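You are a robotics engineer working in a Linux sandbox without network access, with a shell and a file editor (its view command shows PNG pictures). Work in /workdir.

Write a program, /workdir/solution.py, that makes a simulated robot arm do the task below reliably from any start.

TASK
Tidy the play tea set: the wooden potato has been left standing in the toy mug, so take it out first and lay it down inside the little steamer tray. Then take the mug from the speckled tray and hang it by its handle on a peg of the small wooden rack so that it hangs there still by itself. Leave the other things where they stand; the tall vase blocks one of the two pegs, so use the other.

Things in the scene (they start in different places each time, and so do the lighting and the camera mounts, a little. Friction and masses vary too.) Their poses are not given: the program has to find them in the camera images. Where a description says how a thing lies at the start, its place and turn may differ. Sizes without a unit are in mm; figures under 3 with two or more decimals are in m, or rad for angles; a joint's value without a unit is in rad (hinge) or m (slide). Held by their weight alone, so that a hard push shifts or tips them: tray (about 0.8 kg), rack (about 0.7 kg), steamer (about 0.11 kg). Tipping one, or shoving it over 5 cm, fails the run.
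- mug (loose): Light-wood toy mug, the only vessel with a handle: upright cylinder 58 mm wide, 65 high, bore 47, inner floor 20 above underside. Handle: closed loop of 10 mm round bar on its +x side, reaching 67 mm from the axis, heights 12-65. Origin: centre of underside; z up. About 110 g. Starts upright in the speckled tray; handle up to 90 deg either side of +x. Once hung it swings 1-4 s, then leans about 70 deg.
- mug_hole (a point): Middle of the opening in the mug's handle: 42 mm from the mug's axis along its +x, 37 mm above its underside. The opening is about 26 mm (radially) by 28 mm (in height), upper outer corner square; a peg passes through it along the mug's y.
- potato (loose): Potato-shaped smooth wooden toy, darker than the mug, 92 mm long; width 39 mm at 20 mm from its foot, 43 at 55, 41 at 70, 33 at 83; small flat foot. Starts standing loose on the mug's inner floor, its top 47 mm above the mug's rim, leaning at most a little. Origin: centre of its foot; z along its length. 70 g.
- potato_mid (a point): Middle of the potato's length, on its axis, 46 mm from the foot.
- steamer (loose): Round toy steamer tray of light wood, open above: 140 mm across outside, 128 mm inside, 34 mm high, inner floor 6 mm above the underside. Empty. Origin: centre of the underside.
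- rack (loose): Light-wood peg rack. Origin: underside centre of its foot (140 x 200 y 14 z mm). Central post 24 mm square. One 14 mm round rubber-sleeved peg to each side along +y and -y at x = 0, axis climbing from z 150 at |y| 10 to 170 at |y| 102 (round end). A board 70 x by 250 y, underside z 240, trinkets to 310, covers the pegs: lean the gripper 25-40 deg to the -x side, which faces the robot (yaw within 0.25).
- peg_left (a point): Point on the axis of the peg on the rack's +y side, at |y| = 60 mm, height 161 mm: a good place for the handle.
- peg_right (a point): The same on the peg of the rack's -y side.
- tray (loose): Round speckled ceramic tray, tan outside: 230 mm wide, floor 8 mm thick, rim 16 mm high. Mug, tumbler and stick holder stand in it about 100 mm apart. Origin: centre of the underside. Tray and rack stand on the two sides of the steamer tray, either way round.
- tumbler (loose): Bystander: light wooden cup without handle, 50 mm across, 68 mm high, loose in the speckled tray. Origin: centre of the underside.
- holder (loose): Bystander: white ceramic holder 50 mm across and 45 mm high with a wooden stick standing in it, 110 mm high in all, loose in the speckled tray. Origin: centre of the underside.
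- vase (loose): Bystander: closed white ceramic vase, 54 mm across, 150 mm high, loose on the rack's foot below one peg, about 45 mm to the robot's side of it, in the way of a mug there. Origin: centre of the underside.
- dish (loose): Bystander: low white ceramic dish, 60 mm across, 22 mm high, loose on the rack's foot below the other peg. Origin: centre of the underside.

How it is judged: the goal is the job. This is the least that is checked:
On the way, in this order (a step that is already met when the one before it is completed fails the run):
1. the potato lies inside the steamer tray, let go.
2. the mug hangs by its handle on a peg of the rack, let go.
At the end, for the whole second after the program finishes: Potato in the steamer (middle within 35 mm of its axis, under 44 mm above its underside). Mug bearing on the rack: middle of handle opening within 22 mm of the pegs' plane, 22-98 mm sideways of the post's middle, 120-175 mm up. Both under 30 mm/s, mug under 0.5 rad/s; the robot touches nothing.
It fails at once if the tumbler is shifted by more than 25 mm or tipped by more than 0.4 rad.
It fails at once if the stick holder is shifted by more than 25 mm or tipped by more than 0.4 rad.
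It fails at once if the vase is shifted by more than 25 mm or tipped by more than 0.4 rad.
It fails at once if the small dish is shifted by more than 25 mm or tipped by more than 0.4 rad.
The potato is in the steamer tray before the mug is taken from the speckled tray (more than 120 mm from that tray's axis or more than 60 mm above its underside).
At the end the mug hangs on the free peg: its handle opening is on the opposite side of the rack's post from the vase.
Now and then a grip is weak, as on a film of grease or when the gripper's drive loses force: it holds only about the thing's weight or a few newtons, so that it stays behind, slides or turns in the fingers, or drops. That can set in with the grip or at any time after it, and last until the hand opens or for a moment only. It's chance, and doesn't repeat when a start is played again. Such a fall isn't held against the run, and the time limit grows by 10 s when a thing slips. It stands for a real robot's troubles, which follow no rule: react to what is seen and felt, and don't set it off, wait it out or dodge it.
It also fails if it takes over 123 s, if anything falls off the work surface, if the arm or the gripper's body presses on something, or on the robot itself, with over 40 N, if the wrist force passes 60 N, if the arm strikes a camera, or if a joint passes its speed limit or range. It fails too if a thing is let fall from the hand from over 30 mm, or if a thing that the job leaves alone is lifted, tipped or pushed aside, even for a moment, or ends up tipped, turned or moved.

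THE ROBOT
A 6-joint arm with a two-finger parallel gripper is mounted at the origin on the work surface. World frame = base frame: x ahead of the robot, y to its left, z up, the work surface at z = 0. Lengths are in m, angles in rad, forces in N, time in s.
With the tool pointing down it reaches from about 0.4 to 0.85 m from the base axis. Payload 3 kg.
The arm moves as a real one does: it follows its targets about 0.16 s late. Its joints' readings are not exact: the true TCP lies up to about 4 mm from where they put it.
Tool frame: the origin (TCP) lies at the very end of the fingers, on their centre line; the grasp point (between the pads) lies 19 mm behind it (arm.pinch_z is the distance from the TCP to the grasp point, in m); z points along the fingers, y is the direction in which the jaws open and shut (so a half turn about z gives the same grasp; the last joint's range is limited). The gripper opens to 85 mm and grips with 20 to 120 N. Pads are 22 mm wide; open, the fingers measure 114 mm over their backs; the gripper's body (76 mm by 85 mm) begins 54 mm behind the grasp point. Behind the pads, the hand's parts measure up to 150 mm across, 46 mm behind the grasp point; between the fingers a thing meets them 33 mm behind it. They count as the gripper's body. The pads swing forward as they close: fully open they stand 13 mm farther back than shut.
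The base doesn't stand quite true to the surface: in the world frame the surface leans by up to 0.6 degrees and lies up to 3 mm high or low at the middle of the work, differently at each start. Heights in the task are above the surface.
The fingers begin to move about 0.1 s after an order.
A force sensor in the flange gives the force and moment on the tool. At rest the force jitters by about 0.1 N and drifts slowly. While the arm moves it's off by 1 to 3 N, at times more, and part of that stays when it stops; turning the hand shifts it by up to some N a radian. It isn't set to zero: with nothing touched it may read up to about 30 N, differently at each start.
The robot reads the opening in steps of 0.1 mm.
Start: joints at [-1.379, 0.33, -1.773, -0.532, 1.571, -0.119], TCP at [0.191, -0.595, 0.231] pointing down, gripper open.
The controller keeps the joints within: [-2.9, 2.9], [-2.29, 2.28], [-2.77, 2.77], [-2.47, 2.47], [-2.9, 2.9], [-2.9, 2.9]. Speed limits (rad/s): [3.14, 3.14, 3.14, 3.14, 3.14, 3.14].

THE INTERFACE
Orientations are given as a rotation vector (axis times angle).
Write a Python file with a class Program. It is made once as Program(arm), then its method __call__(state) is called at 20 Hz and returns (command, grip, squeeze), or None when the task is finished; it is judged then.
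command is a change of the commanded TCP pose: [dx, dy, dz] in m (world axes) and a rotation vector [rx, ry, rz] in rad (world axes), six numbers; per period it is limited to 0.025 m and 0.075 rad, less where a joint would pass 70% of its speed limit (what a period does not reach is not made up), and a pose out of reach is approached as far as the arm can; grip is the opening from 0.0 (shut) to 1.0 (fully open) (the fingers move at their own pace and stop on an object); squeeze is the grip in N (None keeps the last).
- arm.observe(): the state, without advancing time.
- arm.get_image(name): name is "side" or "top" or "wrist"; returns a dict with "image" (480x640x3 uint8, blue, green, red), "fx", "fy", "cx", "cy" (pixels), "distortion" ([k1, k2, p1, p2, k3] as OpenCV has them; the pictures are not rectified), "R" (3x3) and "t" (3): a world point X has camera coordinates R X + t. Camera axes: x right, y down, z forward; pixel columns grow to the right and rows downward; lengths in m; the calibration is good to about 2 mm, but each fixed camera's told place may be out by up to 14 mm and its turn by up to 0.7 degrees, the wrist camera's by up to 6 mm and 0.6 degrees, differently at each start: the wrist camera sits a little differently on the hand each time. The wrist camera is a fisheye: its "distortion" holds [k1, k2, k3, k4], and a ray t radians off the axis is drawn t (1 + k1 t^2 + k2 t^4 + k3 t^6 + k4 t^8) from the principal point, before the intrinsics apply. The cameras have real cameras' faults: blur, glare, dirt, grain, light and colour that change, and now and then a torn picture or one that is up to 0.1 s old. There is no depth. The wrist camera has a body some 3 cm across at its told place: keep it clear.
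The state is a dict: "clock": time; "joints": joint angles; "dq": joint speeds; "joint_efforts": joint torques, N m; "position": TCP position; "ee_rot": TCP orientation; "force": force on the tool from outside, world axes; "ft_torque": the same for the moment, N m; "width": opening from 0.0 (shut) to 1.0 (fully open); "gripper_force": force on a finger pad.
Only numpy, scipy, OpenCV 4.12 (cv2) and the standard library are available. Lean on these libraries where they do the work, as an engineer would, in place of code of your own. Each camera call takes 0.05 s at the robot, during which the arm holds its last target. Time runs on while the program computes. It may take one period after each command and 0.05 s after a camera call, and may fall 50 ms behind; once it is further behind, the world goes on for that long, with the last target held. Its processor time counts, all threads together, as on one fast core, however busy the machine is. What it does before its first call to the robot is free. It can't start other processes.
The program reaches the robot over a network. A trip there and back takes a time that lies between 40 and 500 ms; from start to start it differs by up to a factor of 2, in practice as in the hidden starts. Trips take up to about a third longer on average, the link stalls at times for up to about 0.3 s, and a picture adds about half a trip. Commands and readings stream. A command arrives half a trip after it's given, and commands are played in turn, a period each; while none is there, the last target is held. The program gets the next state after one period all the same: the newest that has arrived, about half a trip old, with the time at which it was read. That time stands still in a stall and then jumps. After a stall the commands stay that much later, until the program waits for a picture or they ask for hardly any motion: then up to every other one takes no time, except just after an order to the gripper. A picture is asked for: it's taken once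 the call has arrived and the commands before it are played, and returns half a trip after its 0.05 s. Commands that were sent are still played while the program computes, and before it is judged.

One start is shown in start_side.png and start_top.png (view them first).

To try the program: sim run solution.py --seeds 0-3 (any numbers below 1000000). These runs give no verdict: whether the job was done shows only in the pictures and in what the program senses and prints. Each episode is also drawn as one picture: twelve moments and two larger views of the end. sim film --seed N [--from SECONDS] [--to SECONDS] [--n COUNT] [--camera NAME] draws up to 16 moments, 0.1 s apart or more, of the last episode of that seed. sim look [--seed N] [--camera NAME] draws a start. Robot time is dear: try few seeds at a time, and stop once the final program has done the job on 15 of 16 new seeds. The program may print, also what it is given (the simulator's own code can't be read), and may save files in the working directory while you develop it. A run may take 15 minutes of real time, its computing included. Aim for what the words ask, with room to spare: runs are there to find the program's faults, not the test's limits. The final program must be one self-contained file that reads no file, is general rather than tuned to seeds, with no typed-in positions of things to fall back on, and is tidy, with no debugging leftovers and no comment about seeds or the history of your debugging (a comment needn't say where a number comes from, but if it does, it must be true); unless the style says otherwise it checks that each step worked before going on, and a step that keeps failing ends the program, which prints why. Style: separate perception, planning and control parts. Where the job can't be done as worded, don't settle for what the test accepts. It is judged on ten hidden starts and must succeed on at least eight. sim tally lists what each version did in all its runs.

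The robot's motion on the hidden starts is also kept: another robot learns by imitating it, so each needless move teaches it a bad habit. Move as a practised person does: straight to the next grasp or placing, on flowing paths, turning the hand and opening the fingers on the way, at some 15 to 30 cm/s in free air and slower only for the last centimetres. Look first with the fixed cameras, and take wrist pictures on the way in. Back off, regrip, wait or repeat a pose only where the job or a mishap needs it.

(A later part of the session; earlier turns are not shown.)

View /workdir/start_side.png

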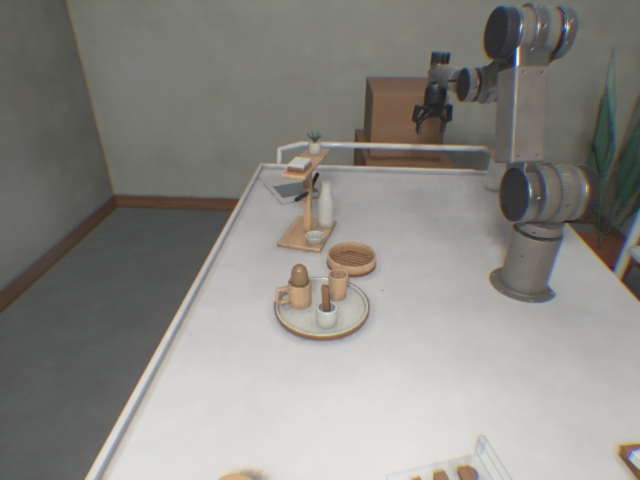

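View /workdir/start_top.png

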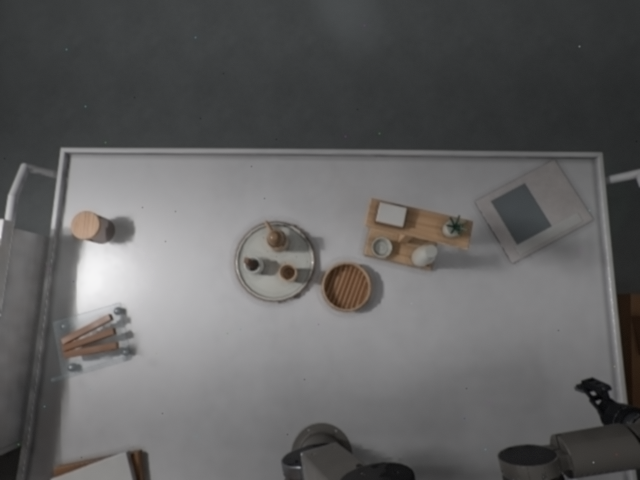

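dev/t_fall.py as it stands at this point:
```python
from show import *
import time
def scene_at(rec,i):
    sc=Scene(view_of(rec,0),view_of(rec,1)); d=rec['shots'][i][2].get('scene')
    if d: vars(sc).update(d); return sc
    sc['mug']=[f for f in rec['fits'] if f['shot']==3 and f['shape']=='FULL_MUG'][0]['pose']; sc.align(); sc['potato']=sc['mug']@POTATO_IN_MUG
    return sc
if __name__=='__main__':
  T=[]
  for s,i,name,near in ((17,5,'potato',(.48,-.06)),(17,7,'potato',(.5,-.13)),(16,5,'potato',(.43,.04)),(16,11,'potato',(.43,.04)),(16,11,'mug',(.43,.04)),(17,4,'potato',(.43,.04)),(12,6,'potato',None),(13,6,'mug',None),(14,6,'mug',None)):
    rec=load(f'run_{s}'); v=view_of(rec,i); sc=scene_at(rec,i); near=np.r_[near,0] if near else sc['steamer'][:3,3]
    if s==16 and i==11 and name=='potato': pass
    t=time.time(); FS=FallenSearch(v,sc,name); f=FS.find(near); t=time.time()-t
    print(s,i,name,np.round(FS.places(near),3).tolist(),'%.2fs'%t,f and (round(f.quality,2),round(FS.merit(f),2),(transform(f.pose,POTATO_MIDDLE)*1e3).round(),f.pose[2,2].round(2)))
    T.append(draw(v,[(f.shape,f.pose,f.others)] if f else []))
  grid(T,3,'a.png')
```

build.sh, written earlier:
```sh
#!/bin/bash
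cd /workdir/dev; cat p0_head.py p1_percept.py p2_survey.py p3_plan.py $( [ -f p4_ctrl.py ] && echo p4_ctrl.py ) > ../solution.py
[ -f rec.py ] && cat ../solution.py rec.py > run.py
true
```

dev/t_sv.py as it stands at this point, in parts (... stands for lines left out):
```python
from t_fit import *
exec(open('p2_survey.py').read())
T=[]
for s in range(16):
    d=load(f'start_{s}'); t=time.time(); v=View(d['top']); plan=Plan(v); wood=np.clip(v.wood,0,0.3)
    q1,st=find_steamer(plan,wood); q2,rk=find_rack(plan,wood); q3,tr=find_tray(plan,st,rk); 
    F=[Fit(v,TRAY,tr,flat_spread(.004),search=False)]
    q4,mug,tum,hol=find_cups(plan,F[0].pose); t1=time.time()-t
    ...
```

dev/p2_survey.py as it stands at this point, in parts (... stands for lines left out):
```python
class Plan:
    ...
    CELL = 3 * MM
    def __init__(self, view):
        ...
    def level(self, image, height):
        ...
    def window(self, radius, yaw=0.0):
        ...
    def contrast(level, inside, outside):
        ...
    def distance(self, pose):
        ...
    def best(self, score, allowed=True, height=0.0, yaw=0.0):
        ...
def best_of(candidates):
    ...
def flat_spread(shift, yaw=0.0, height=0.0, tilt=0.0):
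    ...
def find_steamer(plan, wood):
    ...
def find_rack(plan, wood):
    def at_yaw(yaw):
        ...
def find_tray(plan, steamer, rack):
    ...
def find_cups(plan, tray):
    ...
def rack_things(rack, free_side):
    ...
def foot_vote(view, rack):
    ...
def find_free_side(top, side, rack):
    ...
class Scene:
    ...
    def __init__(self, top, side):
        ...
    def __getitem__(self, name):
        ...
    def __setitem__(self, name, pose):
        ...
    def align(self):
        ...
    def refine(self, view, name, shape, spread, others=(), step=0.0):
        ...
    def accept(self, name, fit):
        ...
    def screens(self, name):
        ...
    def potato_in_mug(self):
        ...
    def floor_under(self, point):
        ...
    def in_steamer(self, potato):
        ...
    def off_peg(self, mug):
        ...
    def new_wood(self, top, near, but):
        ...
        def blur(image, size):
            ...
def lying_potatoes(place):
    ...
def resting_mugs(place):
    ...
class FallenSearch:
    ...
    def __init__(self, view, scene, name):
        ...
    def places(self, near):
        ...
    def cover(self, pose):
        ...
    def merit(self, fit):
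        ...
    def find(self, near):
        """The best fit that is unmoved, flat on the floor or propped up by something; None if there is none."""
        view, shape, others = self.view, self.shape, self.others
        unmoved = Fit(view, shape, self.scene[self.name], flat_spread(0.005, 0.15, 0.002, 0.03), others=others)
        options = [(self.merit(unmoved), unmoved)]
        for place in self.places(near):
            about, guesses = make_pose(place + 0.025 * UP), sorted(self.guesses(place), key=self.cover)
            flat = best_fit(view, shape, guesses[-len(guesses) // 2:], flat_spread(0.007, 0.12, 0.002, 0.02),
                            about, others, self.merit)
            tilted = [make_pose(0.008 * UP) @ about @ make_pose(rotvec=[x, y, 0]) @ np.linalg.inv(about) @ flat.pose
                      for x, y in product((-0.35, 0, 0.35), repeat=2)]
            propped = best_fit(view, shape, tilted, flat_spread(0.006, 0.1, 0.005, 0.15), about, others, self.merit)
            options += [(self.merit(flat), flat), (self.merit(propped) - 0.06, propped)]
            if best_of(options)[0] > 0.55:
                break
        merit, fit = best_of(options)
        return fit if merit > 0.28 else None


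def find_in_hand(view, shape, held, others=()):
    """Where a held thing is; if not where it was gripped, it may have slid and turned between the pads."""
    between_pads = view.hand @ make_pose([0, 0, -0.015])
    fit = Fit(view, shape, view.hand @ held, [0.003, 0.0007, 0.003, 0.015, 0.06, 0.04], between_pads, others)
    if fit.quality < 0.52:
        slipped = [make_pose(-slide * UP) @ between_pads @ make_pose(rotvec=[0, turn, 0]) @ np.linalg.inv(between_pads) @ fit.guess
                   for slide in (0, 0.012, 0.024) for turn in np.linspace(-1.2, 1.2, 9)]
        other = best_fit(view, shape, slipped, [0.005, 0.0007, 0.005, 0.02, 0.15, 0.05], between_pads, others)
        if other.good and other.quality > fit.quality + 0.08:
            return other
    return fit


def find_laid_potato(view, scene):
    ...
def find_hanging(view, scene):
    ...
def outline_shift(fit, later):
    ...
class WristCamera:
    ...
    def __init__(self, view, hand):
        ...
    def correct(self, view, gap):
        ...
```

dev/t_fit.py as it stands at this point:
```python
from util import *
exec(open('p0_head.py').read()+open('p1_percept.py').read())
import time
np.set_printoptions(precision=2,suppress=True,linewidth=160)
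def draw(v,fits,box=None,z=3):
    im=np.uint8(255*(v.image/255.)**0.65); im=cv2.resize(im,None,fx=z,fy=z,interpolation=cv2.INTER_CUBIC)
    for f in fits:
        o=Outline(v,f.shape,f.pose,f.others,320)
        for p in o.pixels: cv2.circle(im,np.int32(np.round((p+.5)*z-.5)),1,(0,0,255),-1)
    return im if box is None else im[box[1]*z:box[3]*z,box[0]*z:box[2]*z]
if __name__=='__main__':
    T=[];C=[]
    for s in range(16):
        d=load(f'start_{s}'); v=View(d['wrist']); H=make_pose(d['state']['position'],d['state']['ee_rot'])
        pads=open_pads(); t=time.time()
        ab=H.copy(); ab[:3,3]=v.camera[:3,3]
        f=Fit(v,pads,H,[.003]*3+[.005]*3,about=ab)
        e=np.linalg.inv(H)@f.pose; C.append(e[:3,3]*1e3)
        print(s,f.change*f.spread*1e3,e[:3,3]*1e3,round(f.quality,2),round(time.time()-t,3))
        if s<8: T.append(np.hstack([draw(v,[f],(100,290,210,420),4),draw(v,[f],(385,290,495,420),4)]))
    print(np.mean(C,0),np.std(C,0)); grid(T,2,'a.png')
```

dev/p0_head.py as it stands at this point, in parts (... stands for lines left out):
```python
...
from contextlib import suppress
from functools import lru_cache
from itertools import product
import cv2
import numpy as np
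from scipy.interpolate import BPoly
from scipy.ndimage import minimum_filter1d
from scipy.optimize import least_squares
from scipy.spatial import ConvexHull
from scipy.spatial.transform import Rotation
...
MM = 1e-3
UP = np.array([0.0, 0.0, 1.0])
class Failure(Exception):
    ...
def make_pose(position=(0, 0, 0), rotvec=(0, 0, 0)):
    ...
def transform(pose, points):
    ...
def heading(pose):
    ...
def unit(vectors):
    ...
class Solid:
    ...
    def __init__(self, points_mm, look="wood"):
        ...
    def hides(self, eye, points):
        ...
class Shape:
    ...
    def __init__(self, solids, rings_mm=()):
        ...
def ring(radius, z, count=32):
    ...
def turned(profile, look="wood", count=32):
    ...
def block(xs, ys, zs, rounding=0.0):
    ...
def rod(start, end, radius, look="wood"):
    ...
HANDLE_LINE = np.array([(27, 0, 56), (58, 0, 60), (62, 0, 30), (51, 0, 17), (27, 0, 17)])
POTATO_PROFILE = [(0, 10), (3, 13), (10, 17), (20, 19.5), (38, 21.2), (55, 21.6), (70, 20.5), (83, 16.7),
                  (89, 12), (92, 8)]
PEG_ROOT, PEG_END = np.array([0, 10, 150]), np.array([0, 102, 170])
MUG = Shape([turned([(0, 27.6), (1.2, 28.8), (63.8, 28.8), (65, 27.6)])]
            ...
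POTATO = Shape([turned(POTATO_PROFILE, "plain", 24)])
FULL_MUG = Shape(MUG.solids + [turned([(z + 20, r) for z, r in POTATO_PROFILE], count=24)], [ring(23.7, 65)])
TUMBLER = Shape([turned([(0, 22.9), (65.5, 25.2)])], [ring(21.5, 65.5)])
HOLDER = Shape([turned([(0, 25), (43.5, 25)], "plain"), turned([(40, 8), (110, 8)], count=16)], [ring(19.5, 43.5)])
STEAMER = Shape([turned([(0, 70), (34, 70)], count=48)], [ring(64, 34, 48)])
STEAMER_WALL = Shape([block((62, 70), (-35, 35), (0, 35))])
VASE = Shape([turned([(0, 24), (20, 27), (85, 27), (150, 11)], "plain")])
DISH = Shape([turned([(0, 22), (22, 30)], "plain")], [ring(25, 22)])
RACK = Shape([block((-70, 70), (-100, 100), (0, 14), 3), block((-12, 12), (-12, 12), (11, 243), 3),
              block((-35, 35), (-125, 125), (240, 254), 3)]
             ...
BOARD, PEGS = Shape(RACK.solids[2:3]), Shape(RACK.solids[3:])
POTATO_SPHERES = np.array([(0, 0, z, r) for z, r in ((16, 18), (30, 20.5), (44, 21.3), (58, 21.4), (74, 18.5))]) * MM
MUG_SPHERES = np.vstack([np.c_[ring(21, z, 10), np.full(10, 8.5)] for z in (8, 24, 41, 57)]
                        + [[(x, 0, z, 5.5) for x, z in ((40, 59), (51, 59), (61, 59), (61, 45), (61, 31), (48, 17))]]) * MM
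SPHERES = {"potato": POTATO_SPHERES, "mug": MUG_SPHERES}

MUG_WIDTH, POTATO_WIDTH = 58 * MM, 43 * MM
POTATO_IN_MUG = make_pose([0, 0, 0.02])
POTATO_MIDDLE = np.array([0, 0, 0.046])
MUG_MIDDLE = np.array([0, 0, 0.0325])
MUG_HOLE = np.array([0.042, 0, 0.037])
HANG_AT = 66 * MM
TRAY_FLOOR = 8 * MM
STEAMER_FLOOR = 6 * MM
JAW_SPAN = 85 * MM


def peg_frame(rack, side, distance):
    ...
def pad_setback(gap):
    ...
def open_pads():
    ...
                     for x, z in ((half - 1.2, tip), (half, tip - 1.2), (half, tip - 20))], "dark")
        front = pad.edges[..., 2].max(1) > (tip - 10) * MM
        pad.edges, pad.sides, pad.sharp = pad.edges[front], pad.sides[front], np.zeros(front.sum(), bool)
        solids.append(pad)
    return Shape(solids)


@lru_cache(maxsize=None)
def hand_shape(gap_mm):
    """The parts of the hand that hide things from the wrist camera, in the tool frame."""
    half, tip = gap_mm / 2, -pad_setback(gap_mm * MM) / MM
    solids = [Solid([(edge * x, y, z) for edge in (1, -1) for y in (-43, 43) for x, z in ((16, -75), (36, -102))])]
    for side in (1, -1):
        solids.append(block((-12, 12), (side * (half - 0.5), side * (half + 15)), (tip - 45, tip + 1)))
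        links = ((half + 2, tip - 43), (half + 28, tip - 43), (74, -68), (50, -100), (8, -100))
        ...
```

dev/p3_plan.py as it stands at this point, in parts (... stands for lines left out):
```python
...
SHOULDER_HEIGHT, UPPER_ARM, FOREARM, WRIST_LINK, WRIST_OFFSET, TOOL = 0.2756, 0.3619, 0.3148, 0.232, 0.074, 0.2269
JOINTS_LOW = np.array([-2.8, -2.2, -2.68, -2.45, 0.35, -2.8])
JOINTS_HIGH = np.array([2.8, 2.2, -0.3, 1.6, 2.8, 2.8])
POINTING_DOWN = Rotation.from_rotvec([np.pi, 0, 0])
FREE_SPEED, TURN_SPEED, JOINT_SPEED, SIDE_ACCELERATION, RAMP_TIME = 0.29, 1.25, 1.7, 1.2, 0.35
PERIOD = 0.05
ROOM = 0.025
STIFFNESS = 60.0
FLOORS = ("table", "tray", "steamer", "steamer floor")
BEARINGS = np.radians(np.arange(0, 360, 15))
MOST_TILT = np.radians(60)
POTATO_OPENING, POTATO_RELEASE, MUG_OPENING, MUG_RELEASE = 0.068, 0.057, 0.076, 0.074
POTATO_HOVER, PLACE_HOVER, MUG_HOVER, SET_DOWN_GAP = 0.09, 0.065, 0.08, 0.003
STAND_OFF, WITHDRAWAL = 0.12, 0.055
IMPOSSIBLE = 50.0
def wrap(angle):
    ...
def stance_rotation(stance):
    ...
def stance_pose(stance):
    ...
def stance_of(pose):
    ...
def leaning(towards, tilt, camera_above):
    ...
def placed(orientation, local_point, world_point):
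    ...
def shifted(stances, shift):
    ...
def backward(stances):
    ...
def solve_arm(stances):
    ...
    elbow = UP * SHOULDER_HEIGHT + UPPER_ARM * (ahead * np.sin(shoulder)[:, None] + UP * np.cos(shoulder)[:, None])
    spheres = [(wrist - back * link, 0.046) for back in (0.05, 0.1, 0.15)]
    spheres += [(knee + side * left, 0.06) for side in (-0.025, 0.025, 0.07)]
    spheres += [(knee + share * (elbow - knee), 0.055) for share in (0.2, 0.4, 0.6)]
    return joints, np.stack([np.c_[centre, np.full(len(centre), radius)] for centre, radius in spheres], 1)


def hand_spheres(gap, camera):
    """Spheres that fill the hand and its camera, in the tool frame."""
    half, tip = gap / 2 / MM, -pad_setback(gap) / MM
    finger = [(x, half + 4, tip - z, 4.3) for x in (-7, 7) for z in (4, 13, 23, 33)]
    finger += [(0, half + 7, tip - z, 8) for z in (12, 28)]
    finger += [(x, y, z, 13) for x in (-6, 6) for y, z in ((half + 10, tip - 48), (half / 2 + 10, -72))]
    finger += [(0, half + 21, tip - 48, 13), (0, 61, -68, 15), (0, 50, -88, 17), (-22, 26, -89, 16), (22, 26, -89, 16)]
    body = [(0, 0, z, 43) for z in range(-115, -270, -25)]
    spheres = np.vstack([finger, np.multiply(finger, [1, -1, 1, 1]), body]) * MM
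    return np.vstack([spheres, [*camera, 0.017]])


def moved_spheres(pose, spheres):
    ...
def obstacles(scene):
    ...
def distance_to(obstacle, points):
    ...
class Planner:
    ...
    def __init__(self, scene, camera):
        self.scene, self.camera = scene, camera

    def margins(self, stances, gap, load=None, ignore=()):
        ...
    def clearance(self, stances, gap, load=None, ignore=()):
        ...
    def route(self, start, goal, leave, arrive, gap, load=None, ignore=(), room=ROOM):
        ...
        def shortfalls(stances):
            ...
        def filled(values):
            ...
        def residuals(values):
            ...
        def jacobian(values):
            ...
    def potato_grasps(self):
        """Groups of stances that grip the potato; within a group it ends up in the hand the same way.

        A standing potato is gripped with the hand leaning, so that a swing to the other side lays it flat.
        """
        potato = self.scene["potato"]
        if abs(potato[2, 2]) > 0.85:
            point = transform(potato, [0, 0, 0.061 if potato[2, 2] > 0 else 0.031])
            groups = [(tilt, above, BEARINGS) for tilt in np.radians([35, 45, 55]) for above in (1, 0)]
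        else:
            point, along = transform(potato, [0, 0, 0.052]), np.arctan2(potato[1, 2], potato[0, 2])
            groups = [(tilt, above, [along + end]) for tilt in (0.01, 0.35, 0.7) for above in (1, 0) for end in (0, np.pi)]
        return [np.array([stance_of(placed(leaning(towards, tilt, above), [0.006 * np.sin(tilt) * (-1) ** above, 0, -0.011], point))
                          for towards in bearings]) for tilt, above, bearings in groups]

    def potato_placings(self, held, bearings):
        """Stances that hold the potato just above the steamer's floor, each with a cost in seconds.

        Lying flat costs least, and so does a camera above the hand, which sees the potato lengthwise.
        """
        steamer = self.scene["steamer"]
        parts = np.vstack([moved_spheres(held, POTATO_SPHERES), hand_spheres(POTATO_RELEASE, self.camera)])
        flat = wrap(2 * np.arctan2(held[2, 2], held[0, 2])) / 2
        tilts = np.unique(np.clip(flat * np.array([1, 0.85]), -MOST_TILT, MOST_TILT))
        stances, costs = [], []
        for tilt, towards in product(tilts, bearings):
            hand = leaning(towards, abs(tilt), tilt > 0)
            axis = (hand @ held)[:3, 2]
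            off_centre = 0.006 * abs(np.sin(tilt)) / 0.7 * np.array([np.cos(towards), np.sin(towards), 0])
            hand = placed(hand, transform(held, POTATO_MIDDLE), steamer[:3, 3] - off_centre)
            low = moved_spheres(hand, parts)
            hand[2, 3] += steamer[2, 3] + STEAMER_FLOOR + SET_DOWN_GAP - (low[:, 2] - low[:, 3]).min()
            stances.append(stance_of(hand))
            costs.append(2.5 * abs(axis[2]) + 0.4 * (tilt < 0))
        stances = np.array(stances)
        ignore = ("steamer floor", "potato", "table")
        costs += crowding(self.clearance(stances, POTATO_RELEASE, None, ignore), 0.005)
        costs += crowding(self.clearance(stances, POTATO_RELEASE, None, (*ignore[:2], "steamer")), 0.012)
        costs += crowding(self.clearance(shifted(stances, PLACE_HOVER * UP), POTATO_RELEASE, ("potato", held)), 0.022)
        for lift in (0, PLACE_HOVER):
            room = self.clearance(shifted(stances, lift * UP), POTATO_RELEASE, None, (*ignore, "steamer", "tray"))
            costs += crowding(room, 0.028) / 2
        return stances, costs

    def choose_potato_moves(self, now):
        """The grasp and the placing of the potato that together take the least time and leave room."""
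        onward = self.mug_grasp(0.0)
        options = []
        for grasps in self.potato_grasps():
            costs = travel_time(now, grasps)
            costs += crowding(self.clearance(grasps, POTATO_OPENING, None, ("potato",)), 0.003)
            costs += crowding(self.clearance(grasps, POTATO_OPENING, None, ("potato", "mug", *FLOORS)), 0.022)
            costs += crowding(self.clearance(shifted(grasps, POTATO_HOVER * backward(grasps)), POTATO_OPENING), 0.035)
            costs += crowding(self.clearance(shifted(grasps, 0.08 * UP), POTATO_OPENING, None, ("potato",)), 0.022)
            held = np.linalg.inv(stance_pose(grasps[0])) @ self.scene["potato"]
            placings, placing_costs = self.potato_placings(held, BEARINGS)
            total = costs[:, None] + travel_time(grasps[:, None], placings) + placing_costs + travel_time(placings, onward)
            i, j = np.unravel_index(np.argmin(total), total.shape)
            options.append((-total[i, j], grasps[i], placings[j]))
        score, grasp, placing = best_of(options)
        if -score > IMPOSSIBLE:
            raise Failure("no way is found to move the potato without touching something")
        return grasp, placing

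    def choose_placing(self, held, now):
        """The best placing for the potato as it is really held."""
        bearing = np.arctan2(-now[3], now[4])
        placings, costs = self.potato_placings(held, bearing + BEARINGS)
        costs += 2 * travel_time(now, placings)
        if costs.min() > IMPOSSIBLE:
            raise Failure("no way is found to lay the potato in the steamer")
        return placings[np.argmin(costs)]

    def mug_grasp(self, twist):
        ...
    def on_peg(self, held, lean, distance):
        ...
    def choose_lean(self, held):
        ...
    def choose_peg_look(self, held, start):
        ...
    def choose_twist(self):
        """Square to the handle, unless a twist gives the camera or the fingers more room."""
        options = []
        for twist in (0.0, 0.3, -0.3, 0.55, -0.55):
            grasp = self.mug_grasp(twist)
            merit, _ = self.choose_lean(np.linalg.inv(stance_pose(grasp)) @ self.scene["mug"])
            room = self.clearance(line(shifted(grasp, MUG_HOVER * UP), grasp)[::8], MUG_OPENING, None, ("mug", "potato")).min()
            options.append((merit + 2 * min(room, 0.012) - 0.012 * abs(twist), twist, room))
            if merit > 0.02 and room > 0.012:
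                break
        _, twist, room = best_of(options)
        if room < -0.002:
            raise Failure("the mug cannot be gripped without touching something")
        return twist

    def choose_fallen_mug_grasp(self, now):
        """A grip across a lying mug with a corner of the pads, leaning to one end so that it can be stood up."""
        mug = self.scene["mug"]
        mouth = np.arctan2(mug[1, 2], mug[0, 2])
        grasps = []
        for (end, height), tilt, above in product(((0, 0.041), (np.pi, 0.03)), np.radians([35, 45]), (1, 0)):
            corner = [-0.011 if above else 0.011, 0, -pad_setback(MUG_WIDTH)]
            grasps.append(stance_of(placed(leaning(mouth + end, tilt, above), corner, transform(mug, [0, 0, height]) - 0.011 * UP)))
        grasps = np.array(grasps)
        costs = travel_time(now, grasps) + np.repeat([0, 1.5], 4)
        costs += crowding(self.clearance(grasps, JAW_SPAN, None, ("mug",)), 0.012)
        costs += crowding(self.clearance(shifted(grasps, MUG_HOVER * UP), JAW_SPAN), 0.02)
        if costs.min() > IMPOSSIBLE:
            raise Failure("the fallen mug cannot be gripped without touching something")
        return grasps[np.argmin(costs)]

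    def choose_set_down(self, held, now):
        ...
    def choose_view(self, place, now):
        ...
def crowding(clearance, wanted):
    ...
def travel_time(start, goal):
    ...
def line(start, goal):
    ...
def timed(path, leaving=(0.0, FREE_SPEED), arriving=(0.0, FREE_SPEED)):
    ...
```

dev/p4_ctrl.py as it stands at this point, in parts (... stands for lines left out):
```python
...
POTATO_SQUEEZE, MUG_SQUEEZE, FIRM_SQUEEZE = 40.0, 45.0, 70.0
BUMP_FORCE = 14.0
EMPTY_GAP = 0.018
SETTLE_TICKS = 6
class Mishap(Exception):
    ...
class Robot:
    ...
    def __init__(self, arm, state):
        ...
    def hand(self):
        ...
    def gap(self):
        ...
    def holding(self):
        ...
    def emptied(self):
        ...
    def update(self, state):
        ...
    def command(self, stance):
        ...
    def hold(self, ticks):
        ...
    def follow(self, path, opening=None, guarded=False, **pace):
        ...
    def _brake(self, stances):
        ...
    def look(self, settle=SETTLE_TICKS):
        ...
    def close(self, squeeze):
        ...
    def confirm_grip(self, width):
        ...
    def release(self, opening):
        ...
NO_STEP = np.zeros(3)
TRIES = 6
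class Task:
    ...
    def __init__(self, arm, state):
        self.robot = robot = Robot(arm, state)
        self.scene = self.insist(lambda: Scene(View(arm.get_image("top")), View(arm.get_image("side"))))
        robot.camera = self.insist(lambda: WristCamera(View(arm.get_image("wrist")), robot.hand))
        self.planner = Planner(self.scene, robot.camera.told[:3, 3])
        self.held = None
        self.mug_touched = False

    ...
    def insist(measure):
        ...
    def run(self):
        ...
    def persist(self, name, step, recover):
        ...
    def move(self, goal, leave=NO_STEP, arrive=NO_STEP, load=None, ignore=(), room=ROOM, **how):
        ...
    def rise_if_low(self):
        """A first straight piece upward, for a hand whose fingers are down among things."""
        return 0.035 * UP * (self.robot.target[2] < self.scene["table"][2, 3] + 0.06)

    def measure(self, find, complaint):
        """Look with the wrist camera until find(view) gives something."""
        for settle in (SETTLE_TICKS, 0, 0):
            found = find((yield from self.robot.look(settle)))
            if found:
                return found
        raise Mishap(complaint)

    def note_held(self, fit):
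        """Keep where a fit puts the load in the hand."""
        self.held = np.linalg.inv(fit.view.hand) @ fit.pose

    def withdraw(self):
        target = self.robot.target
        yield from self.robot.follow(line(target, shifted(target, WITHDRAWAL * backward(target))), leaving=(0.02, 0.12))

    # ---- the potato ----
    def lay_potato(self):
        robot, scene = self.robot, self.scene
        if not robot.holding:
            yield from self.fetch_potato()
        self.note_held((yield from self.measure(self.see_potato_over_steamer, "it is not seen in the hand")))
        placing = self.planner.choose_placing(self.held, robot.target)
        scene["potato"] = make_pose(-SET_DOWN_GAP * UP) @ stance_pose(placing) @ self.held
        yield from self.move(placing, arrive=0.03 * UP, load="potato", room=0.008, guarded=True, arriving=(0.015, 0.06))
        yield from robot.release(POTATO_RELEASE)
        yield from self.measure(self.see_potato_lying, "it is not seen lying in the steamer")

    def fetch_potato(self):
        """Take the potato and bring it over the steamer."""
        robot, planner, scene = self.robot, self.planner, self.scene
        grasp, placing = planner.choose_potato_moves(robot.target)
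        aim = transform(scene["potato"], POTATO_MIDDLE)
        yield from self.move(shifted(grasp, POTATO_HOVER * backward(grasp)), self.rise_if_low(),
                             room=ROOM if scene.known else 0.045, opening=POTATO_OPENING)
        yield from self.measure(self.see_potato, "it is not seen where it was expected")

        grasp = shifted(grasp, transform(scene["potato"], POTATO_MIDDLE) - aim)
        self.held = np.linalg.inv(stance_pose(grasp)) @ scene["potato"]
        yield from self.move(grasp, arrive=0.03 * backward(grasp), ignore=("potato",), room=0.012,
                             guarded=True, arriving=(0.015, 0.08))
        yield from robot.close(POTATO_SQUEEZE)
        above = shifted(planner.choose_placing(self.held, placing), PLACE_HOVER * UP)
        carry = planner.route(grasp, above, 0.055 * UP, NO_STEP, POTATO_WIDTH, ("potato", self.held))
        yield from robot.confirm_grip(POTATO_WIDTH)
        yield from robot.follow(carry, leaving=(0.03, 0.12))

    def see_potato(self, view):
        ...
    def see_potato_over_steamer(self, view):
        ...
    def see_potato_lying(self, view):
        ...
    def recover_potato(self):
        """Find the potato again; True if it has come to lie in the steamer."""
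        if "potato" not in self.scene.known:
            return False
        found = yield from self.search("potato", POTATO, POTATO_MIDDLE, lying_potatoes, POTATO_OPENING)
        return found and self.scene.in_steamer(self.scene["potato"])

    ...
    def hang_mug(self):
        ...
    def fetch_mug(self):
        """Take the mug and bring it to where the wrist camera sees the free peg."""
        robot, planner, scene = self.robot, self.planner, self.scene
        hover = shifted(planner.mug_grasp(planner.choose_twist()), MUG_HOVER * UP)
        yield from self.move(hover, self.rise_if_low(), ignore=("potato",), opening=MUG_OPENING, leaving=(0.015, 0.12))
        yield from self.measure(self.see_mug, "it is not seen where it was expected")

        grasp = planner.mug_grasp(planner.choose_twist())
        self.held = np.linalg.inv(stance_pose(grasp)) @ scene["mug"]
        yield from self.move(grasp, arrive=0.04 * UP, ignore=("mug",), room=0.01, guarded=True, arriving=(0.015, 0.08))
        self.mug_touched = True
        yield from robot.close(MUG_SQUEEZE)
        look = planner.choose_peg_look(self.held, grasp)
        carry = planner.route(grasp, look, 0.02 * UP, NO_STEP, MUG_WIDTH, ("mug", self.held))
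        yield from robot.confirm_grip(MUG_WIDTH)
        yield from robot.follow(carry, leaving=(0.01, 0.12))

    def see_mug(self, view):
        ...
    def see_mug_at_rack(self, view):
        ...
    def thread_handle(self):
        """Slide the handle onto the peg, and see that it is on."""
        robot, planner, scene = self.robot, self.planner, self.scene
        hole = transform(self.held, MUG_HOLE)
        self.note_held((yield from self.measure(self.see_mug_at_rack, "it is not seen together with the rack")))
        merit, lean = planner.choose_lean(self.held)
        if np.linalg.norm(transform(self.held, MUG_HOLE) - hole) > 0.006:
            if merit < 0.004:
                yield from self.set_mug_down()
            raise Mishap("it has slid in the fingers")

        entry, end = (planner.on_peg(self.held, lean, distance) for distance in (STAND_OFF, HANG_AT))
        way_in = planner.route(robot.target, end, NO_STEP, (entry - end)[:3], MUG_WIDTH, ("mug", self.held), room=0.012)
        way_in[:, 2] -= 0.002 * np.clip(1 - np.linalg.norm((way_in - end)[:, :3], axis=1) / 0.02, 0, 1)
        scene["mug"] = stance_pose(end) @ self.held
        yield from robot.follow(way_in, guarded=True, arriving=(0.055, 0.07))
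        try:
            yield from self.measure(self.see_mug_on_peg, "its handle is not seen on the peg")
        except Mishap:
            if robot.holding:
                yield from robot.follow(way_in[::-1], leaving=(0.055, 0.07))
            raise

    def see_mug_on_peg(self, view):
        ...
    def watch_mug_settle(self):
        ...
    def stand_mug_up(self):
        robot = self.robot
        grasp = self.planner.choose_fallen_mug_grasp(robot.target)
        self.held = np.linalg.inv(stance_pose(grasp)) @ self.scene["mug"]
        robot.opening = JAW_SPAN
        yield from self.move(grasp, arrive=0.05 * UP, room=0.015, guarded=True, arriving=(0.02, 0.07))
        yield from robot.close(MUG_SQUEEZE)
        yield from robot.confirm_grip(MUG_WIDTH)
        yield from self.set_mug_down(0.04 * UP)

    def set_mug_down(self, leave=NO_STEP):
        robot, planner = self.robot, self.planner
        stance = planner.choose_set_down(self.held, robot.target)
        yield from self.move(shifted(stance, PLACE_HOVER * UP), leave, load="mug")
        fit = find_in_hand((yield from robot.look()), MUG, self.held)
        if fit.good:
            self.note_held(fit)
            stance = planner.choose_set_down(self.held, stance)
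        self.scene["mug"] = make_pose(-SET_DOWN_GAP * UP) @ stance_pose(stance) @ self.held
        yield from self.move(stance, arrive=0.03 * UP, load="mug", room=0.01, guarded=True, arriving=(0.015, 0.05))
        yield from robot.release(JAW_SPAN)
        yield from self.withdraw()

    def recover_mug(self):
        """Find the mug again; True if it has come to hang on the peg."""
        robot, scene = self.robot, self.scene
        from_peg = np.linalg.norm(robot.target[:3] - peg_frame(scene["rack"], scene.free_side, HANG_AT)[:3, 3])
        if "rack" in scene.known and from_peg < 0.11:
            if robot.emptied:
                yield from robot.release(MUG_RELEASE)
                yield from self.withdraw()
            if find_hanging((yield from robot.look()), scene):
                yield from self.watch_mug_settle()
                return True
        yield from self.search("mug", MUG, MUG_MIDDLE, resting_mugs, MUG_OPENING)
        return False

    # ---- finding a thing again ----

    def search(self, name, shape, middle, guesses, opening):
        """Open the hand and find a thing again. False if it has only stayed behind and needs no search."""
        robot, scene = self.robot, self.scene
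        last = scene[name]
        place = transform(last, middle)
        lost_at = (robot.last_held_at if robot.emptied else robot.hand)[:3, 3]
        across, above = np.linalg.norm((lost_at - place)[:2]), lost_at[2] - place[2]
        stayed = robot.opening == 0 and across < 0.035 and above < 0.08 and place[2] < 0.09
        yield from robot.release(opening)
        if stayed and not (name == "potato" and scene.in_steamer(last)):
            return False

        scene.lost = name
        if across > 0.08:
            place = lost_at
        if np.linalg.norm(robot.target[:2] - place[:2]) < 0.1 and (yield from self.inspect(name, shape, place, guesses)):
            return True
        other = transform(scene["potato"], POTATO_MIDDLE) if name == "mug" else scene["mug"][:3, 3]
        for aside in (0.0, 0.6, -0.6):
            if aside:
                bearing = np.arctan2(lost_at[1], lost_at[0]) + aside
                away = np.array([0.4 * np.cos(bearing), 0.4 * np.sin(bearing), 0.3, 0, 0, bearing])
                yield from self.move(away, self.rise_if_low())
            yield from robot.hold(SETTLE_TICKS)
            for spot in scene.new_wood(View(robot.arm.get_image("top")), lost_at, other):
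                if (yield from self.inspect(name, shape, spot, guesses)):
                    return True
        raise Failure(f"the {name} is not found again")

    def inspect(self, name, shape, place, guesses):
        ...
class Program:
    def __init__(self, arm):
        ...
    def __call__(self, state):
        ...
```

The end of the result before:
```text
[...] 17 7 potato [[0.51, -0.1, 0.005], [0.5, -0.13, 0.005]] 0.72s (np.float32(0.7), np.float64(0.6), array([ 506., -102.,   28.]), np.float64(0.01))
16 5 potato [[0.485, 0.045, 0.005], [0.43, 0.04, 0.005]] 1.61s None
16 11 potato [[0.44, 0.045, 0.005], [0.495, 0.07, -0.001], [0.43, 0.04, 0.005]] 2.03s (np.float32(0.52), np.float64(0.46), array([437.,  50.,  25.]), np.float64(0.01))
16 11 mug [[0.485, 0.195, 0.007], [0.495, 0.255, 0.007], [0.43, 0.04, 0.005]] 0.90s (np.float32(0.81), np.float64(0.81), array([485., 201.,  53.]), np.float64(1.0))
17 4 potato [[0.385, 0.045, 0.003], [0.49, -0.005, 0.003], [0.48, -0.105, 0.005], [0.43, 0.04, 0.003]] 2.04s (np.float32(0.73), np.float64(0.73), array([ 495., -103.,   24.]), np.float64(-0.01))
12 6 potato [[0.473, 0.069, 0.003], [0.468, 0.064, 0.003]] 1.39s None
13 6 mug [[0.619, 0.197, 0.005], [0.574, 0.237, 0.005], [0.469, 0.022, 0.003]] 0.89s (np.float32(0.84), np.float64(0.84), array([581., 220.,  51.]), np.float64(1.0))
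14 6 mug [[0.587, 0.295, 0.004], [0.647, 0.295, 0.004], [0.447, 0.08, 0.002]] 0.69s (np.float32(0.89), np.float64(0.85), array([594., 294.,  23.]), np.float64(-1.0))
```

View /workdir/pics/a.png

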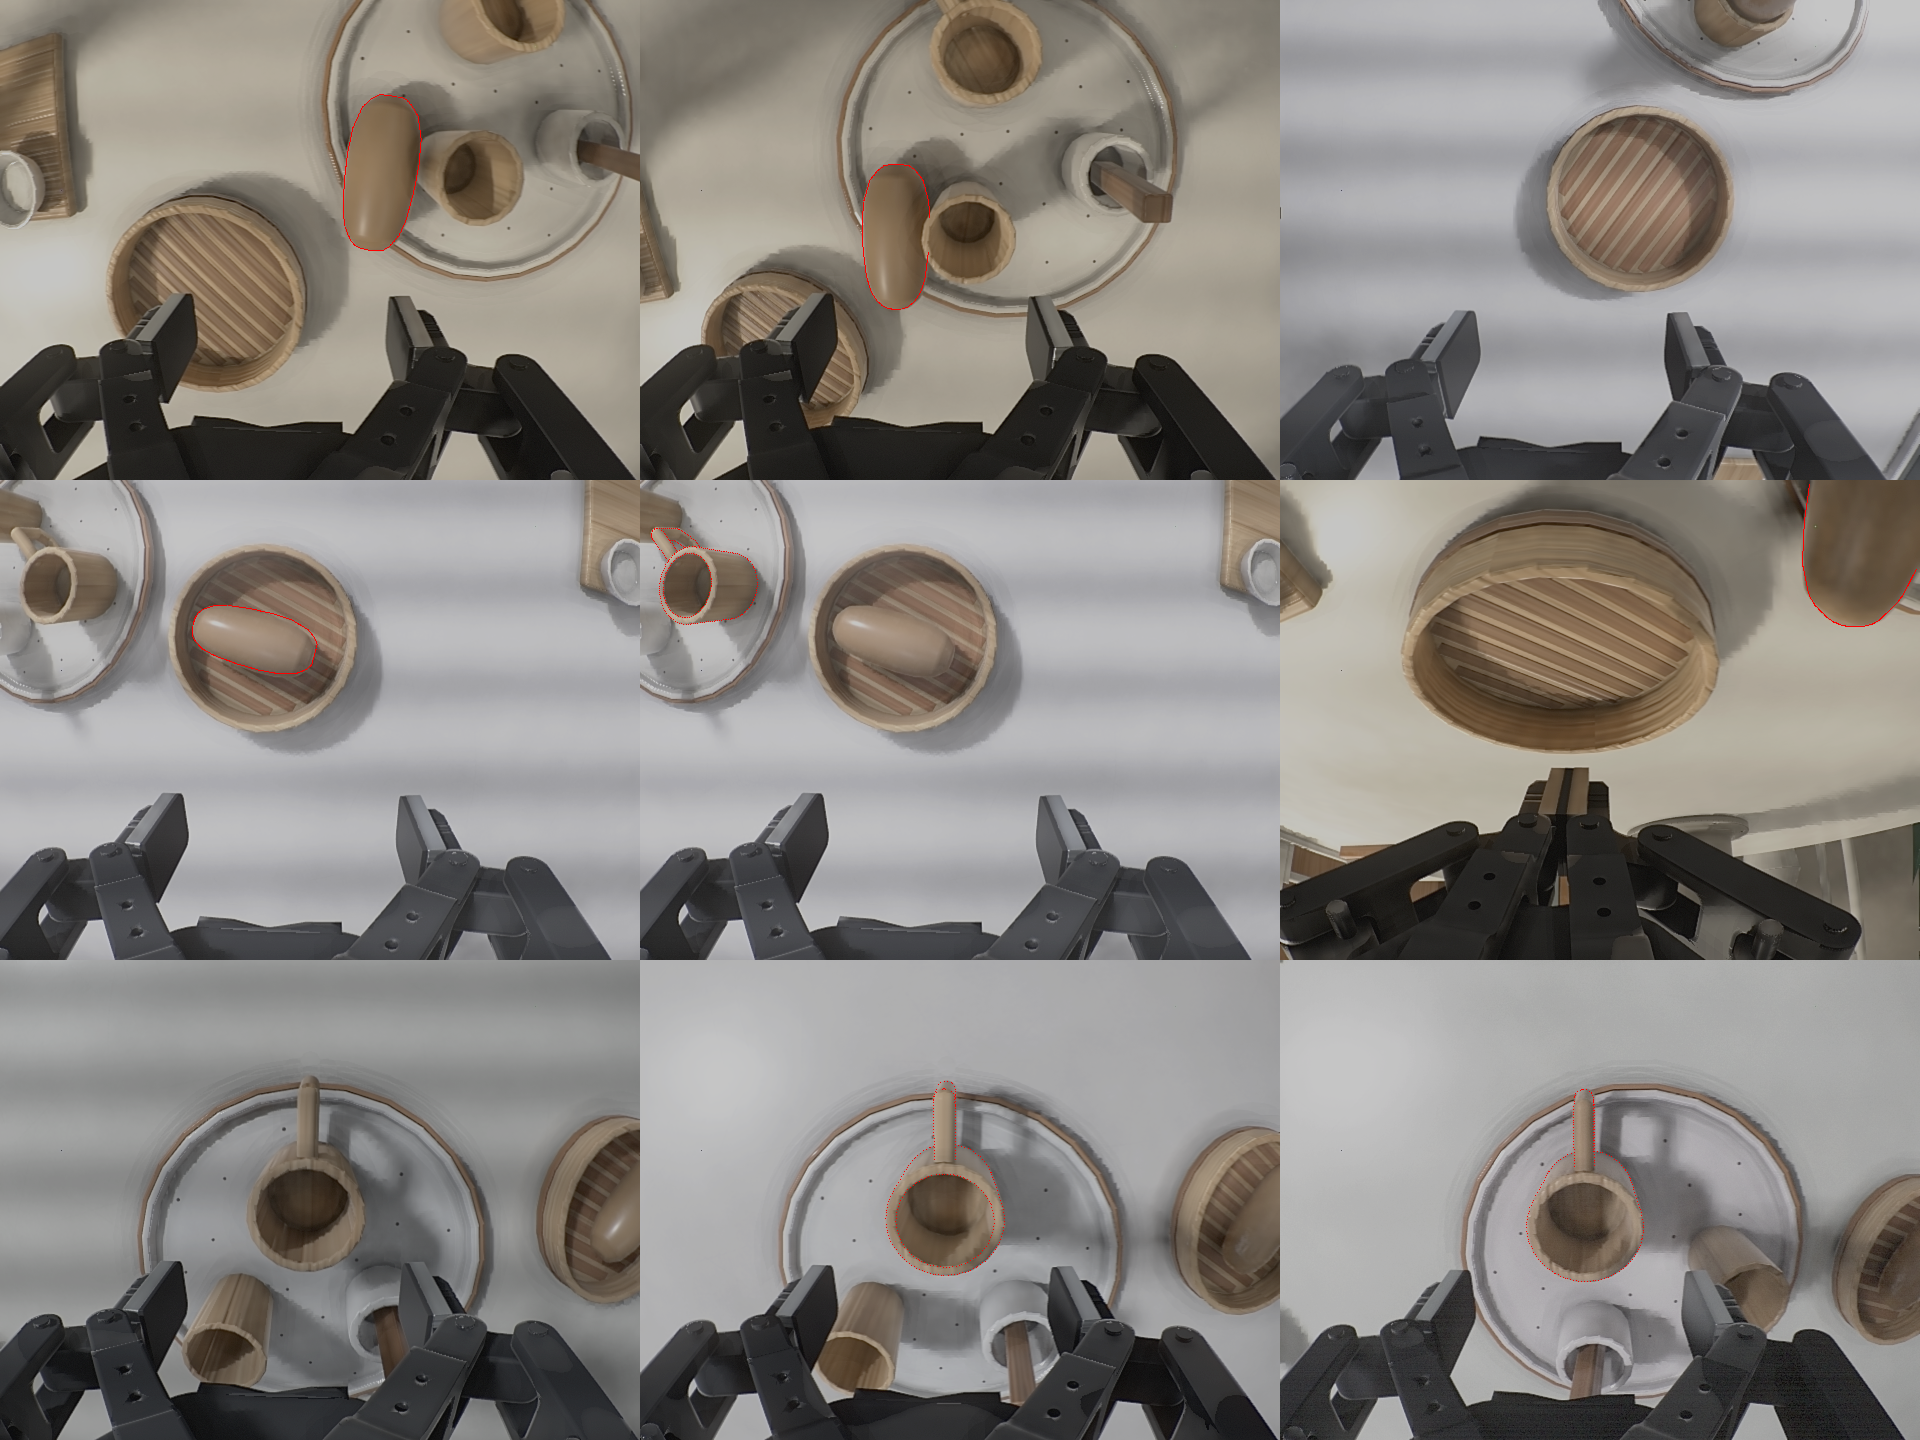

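```bash
cd /workdir/dev && export OMP_NUM_THREADS=1 OPENBLAS_NUM_THREADS=1 && python3 - <<'P'
def sub(path, old, new):
    s=open(path).read(); assert s.count(old)==1,(path,old,s.count(old)); open(path,'w').write(s.replace(old,new))
sub('p2_survey.py','''        merit, fit = best_of(options)
        return fit if merit > 0.28 else None
''','''        merit, fit = best_of(options)
        return self.right_way_round(fit) if merit > 0.28 else None

    def right_way_round(self, fit):
        """The fit or its end-for-end twin. A twin that shows the mug's mouth has more edges to match, and gets credit."""
        middle = make_pose(MIDDLES[self.name])
        flipped = fit.pose @ middle @ make_pose(rotvec=[np.pi, 0, 0]) @ np.linalg.inv(middle)
        twin = Fit(self.view, self.shape, flipped, 0.5 * fit.spread, fit.about, self.others)

        def credited(option):
            eye = transform(np.linalg.inv(option.pose), self.view.camera[:3, 3])
            return self.merit(option) + 0.1 * (self.name == "mug" and eye[2] > 0.085)
        return max((fit, twin), key=credited)
''')
sub('p0_head.py','MUG_HOLE = np','MIDDLES = {"potato": POTATO_MIDDLE, "mug": MUG_MIDDLE}\nMUG_HOLE = np')
sub('p2_survey.py','for turn in np.linspace(-1.2, 1.2, 9)]','for turn in np.linspace(-1.8, 1.8, 13)]')

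sub('p3_plan.py','''            groups = [(tilt, above, BEARINGS) for tilt in np.radians([35, 45, 55]) for above in (1, 0)]
        else:
            point, along = transform(potato, [0, 0, 0.052]), np.arctan2(potato[1, 2], potato[0, 2])
            groups = [(tilt, above, [along + end]) for tilt in (0.01, 0.35, 0.7) for above in (1, 0) for end in (0, np.pi)]
        return [np.array([stance_of(placed(leaning(towards, tilt, above), [0.006 * np.sin(tilt) * (-1) ** above, 0, -0.011], point))
                          for towards in bearings]) for tilt, above, bearings in groups]
''','''            groups = product([point], np.radians([35, 45, 55]), (1, 0), [BEARINGS])
        else:
            along = np.arctan2(potato[1, 2], potato[0, 2])
            points = transform(potato, np.outer([0.05, 0.03, 0.066], UP))
            groups = product(points, (0.01, 0.6), (1, 0), ([along], [along + np.pi]))
        return [np.array([stance_of(placed(leaning(towards, tilt, above),
                                           [0.006 * np.sin(tilt) * (-1) ** above, 0, -0.011], point))
                          for towards in bearings]) for point, tilt, above, bearings in groups]

    def potato_opening(self):
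        """Wide for a potato in the mug, whose place is known only roughly at first; else narrow, to fit between things."""
        return POTATO_OPENING if self.scene.potato_in_mug() else POTATO_RELEASE

    def over_steamer_floor(self, hand, held):
        """The stance, turned like the hand, that holds the potato just above the middle of the steamer's floor."""
        steamer = self.scene["steamer"]
        hand = placed(hand, transform(held, POTATO_MIDDLE), steamer[:3, 3] + 0.0086 * hand[:3, 2] * [1, 1, 0])
        parts = moved_spheres(hand, np.vstack([moved_spheres(held, POTATO_SPHERES), hand_spheres(POTATO_RELEASE, self.camera)]))
        hand[2, 3] += steamer[2, 3] + STEAMER_FLOOR + SET_DOWN_GAP - (parts[:, 2] - parts[:, 3]).min()
        return stance_of(hand)
''')
s=open('p3_plan.py').read()
a=s.index('        steamer = self.scene["steamer"]\n        parts = np.vstack'); b=s.index('        ignore = ("steamer floor"')
s=s[:a]+'''        flat = wrap(2 * np.arctan2(held[2, 2], held[0, 2])) / 2
        tilts = np.unique(np.clip(flat * np.array([1, 0.85]), -MOST_TILT, MOST_TILT))
        stances, costs = [], []
        for tilt, towards in product(tilts, bearings):
            hand = leaning(towards, abs(tilt), tilt > 0)
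            stances.append(self.over_steamer_floor(hand, held))
            costs.append(2.5 * abs((hand @ held)[2, 2]) + 0.4 * (tilt < 0))
        stances = np.array(stances)
'''+s[b:]
a=s.index('    def choose_potato_moves'); b=s.index('    def choose_placing')
blk=s[a:b].replace('POTATO_OPENING','opening').replace('''        onward = self.mug_grasp(0.0)
''','''        onward, opening = self.mug_grasp(0.0), self.potato_opening()
''').replace('''            held = np.linalg.inv(stance_pose(grasps[0]))''','''            if costs.min() > IMPOSSIBLE:
                continue
            held = np.linalg.inv(stance_pose(grasps[0]))''').replace('options = []','options = [(-np.inf, None, None)]')
s=s[:a]+blk+s[b:]
s=s.replace('def hand_spheres(gap, camera):','@lru_cache(maxsize=None)\ndef hand_spheres(gap, camera):')
s=s.replace('self.scene, self.camera = scene, camera','self.scene, self.camera = scene, tuple(camera)')
open('p3_plan.py','w').write(s)

c='p4_ctrl.py'
sub(c,'''        self.held = None
''','''        self.held, self.slides = None, 0
''')
sub(c,'''    def note_held(self, fit):
        """Keep where a fit puts the load in the hand."""
        self.held = np.linalg.inv(fit.view.hand) @ fit.pose
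''','''    def note_grasp(self, name, grasp):
        self.held, self.slides = np.linalg.inv(stance_pose(grasp)) @ self.scene[name], 0

    def note_held(self, fit, point, tolerance):
        """Keep where a fit puts the load in the hand, and count the looks running at which a point of it had moved."""
        was, self.held = self.held, np.linalg.inv(fit.view.hand) @ fit.pose
        moved = np.linalg.norm(transform(self.held, point) - transform(was, point)) > tolerance
        self.slides = self.slides + 1 if moved else 0
''')
sub(c,'''        robot, scene = self.robot, self.scene
        if not robot.holding:
            yield from self.fetch_potato()
        self.note_held((yield from self.measure(self.see_potato_over_steamer, "it is not seen in the hand")))
        placing = self.planner.choose_placing(self.held, robot.target)
''','''        """A potato that has turned in the fingers is swung flat again; the second time it is set down as it hangs."""
        robot, planner, scene = self.robot, self.planner, self.scene
        if not robot.holding:
            yield from self.fetch_potato()
        fit = yield from self.measure(self.see_potato_over_steamer, "it is not seen in the hand")
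        self.note_held(fit, [0, 0, 0], 0.022)
        if self.slides > 1:
            placing = planner.over_steamer_floor(stance_pose(robot.target), self.held)
        else:
            placing = planner.choose_placing(self.held, robot.target)
        if self.slides == 1:
            yield from self.move(shifted(placing, PLACE_HOVER * UP), load="potato")
            raise Mishap("it has turned in the fingers")
''')
sub(c,"opening=POTATO_OPENING)\n        yield from self.measure(self.see_potato","opening=planner.potato_opening())\n        yield from self.measure(self.see_potato")
sub(c,'''        self.held = np.linalg.inv(stance_pose(grasp)) @ scene["potato"]''','''        self.note_grasp("potato", grasp)''')
sub(c,'''        self.held = np.linalg.inv(stance_pose(grasp)) @ scene["mug"]''','''        self.note_grasp("mug", grasp)''')
sub(c,'''        self.held = np.linalg.inv(stance_pose(grasp)) @ self.scene["mug"]''','''        self.note_grasp("mug", grasp)''')
sub(c,'''        robot, planner, scene = self.robot, self.planner, self.scene
        hover = shifted(planner.mug_grasp''','''        robot, planner = self.robot, self.planner
        hover = shifted(planner.mug_grasp''')
sub(c,'''        hole = transform(self.held, MUG_HOLE)
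        self.note_held((yield from self.measure(self.see_mug_at_rack, "it is not seen together with the rack")))
        merit, lean = planner.choose_lean(self.held)
        if np.linalg.norm(transform(self.held, MUG_HOLE) - hole) > 0.006:
            if merit < 0.004:
                yield from self.set_mug_down()
''','''        fit = yield from self.measure(self.see_mug_at_rack, "it is not seen together with the rack")
        self.note_held(fit, MUG_HOLE, 0.006)
        merit, lean = planner.choose_lean(self.held)
        if self.slides:
            if merit < 0.004 or self.slides > 1:
                yield from self.set_mug_down()
''')
sub(c,"            self.note_held(fit)\n","            self.note_held(fit, MUG_MIDDLE, 0.006)\n")
sub(c,'self.search("potato", POTATO, POTATO_MIDDLE, lying_potatoes, POTATO_OPENING)','self.search("potato", POTATO_OPENING)')
sub(c,'self.search("mug", MUG, MUG_MIDDLE, resting_mugs, MUG_OPENING)','self.search("mug", MUG_OPENING)')
sub(c,'< self.scene["table"][2, 3] + 0.06)','< self.scene["table"][2, 3] + 0.085)')
s=open(c).read()
a=s.index('    def search(self'); b=s.index('class Program')
s=s[:a]+'''    def search(self, name, opening):
        """Open the hand and find a thing again. False if it has only stayed behind and needs no search."""
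        robot, scene = self.robot, self.scene
        place = transform(scene[name], MIDDLES[name])
        lost_at = (robot.last_held_at if robot.emptied else robot.hand)[:3, 3]
        across, above = np.linalg.norm((lost_at - place)[:2]), lost_at[2] - place[2]
        stayed = robot.opening == 0 and across < 0.035 and above < 0.08 and place[2] < 0.09
        yield from robot.release(max(opening * (robot.opening == 0), robot.opening))
        if stayed and not (name == "potato" and scene.in_steamer(scene[name])):
            return False

        scene.lost = name
        if (yield from self.inspect(name, place if across < 0.08 else lost_at)):
            return True
        other = transform(scene["potato"], POTATO_MIDDLE) if name == "mug" else scene["mug"][:3, 3]
        for aside in (0.0, 0.6, -0.6):
            if aside:
                bearing = np.arctan2(lost_at[1], lost_at[0]) + aside
                yield from self.move(np.array([0.4 * np.cos(bearing), 0.4 * np.sin(bearing), 0.3, 0, 0, bearing]))
                yield from robot.hold(SETTLE_TICKS)
            for spot in scene.new_wood(View(robot.arm.get_image("top")), lost_at, other):
                if (yield from self.inspect(name, spot)):
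                    return True
        raise Failure(f"the {name} is not found again")

    def inspect(self, name, place):
        """Look down on a place for a thing, and at what it may have knocked."""
        robot, scene = self.robot, self.scene
        stance = self.planner.choose_view(np.r_[place[:2], scene.floor_under(place)], robot.target)
        if stance is None:
            return False
        yield from self.move(stance, self.rise_if_low())
        view = yield from robot.look()
        for other, shape in (("steamer", STEAMER), ("tumbler", TUMBLER), ("mug", MUG)):
            if other != name:
                scene.refine(view, other, shape, flat_spread(0.005, 0.05, 0.001))
        fit = FallenSearch(view, scene, name).find(place)
        if fit is not None:
            scene[name] = fit.pose
        return fit is not None


'''+s[b:]
s=s.replace('''        yield from robot.release(max(opening * (robot.opening == 0), robot.opening))
''','''        if robot.opening == 0:
            yield from robot.release(opening)
''')
open(c,'w').write(s)
P
./build.sh; python3 t_fall.py; python3 mc.py 20 | tail -15
```

```text
17 5 potato [[0.51, -0.105, 0.005], [0.48, -0.06, -0.003]] 0.86s (np.float32(0.8), np.float64(0.78), array([ 507., -103.,   25.]), np.float64(-0.0))
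17 7 potato [[0.51, -0.1, 0.005], [0.5, -0.13, 0.005]] 0.82s (np.float32(0.7), np.float64(0.6), array([ 506., -102.,   28.]), np.float64(0.01))
16 5 potato [[0.485, 0.045, 0.005], [0.43, 0.04, 0.005]] 1.51s None
16 11 potato [[0.44, 0.045, 0.005], [0.495, 0.07, -0.001], [0.43, 0.04, 0.005]] 2.18s (np.float32(0.52), np.float64(0.46), array([437.,  50.,  25.]), np.float64(0.01))
16 11 mug [[0.485, 0.195, 0.007], [0.495, 0.255, 0.007], [0.43, 0.04, 0.005]] 0.96s (np.float32(0.81), np.float64(0.81), array([485., 201.,  53.]), np.float64(1.0))
17 4 potato [[0.385, 0.045, 0.003], [0.49, -0.005, 0.003], [0.48, -0.105, 0.005], [0.43, 0.04, 0.003]] 2.08s (np.float32(0.73), np.float64(0.73), array([ 495., -103.,   24.]), np.float64(-0.01))
12 6 potato [[0.473, 0.069, 0.003], [0.468, 0.064, 0.003]] 1.39s None
13 6 mug [[0.619, 0.197, 0.005], [0.574, 0.237, 0.005], [0.469, 0.022, 0.003]] 1.02s (np.float32(0.84), np.float64(0.84), array([581., 220.,  51.]), np.float64(1.0))
14 6 mug [[0.587, 0.295, 0.004], [0.647, 0.295, 0.004], [0.447, 0.08, 0.002]] 0.98s (np.float32(0.87), np.float64(0.82), array([594., 294.,  50.]), np.float64(1.0))
hover   T [2.   2.1  3.53 3.81 4.  ] clear [42.36 42.45 44.56 81.91 93.77] zmax [230.82 230.84 250.98 296.43 303.67] cpu [0.02 0.02 0.11 0.18 0.18] qd 1.68 worst 17
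in      T [0.85 0.85 0.85 0.95 0.95] clear [10.07 10.23 12.81 12.81 12.81] zmax [137.79 137.79 137.79 147.33 147.53] cpu [0.02 0.02 0.03 0.03 0.03] qd 1.4 worst 12
carry   T [2.05 2.1  2.4  2.55 2.6 ] clear [13.35 13.4  13.96 14.16 14.31] zmax [164.68 164.9  172.91 174.37 192.2 ] cpu [0.02 0.02 0.03 0.12 0.13] qd 1.77 worst 3
down    T [0.85 0.85 0.85 0.85 0.85] clear [3. 3. 3. 3. 3.] zmax [82.68 82.68 82.68 84.46 84.46] cpu [0.02 0.02 0.03 0.03 0.03] qd 0.85 worst 0
tomug   T [1.15 1.25 1.43 1.75 1.75] clear [24.62 24.68 42.43 50.09 50.85] zmax [122.   122.   122.   138.65 139.65] cpu [0.02 0.02 0.03 0.14 0.21] qd 1.75 worst 12
min     T [0.85 0.85 0.85 0.85 0.85] clear [ 9.75  9.77 21.48 39.27 40.69] zmax [121.1 121.1 121.1 121.1 121.1] cpu [0.02 0.02 0.03 0.03 0.04] qd 0.9 worst 0
torack  T [1.35 1.54 1.9  3.31 3.45] clear [21.81 22.8  24.13 42.02 48.81] zmax [144.86 148.99 175.08 224.04 250.39] cpu [0.03 0.03 0.16 0.24 0.26] qd 1.7 worst 6
thread  T [1.35 1.35 1.45 1.55 1.6 ] clear [2.4  3.96 5.76 9.62 9.71] zmax [145.2  145.2  149.1  174.02 175.16] cpu [0.03 0.03 0.03 0.16 0.21] qd 1.75 worst 12
lean [22.   22.57 23.43 37.   40.  ]
merit [ 0.98  2.5   4.78 23.23 23.49]
twist 0.05 above 0.8
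```

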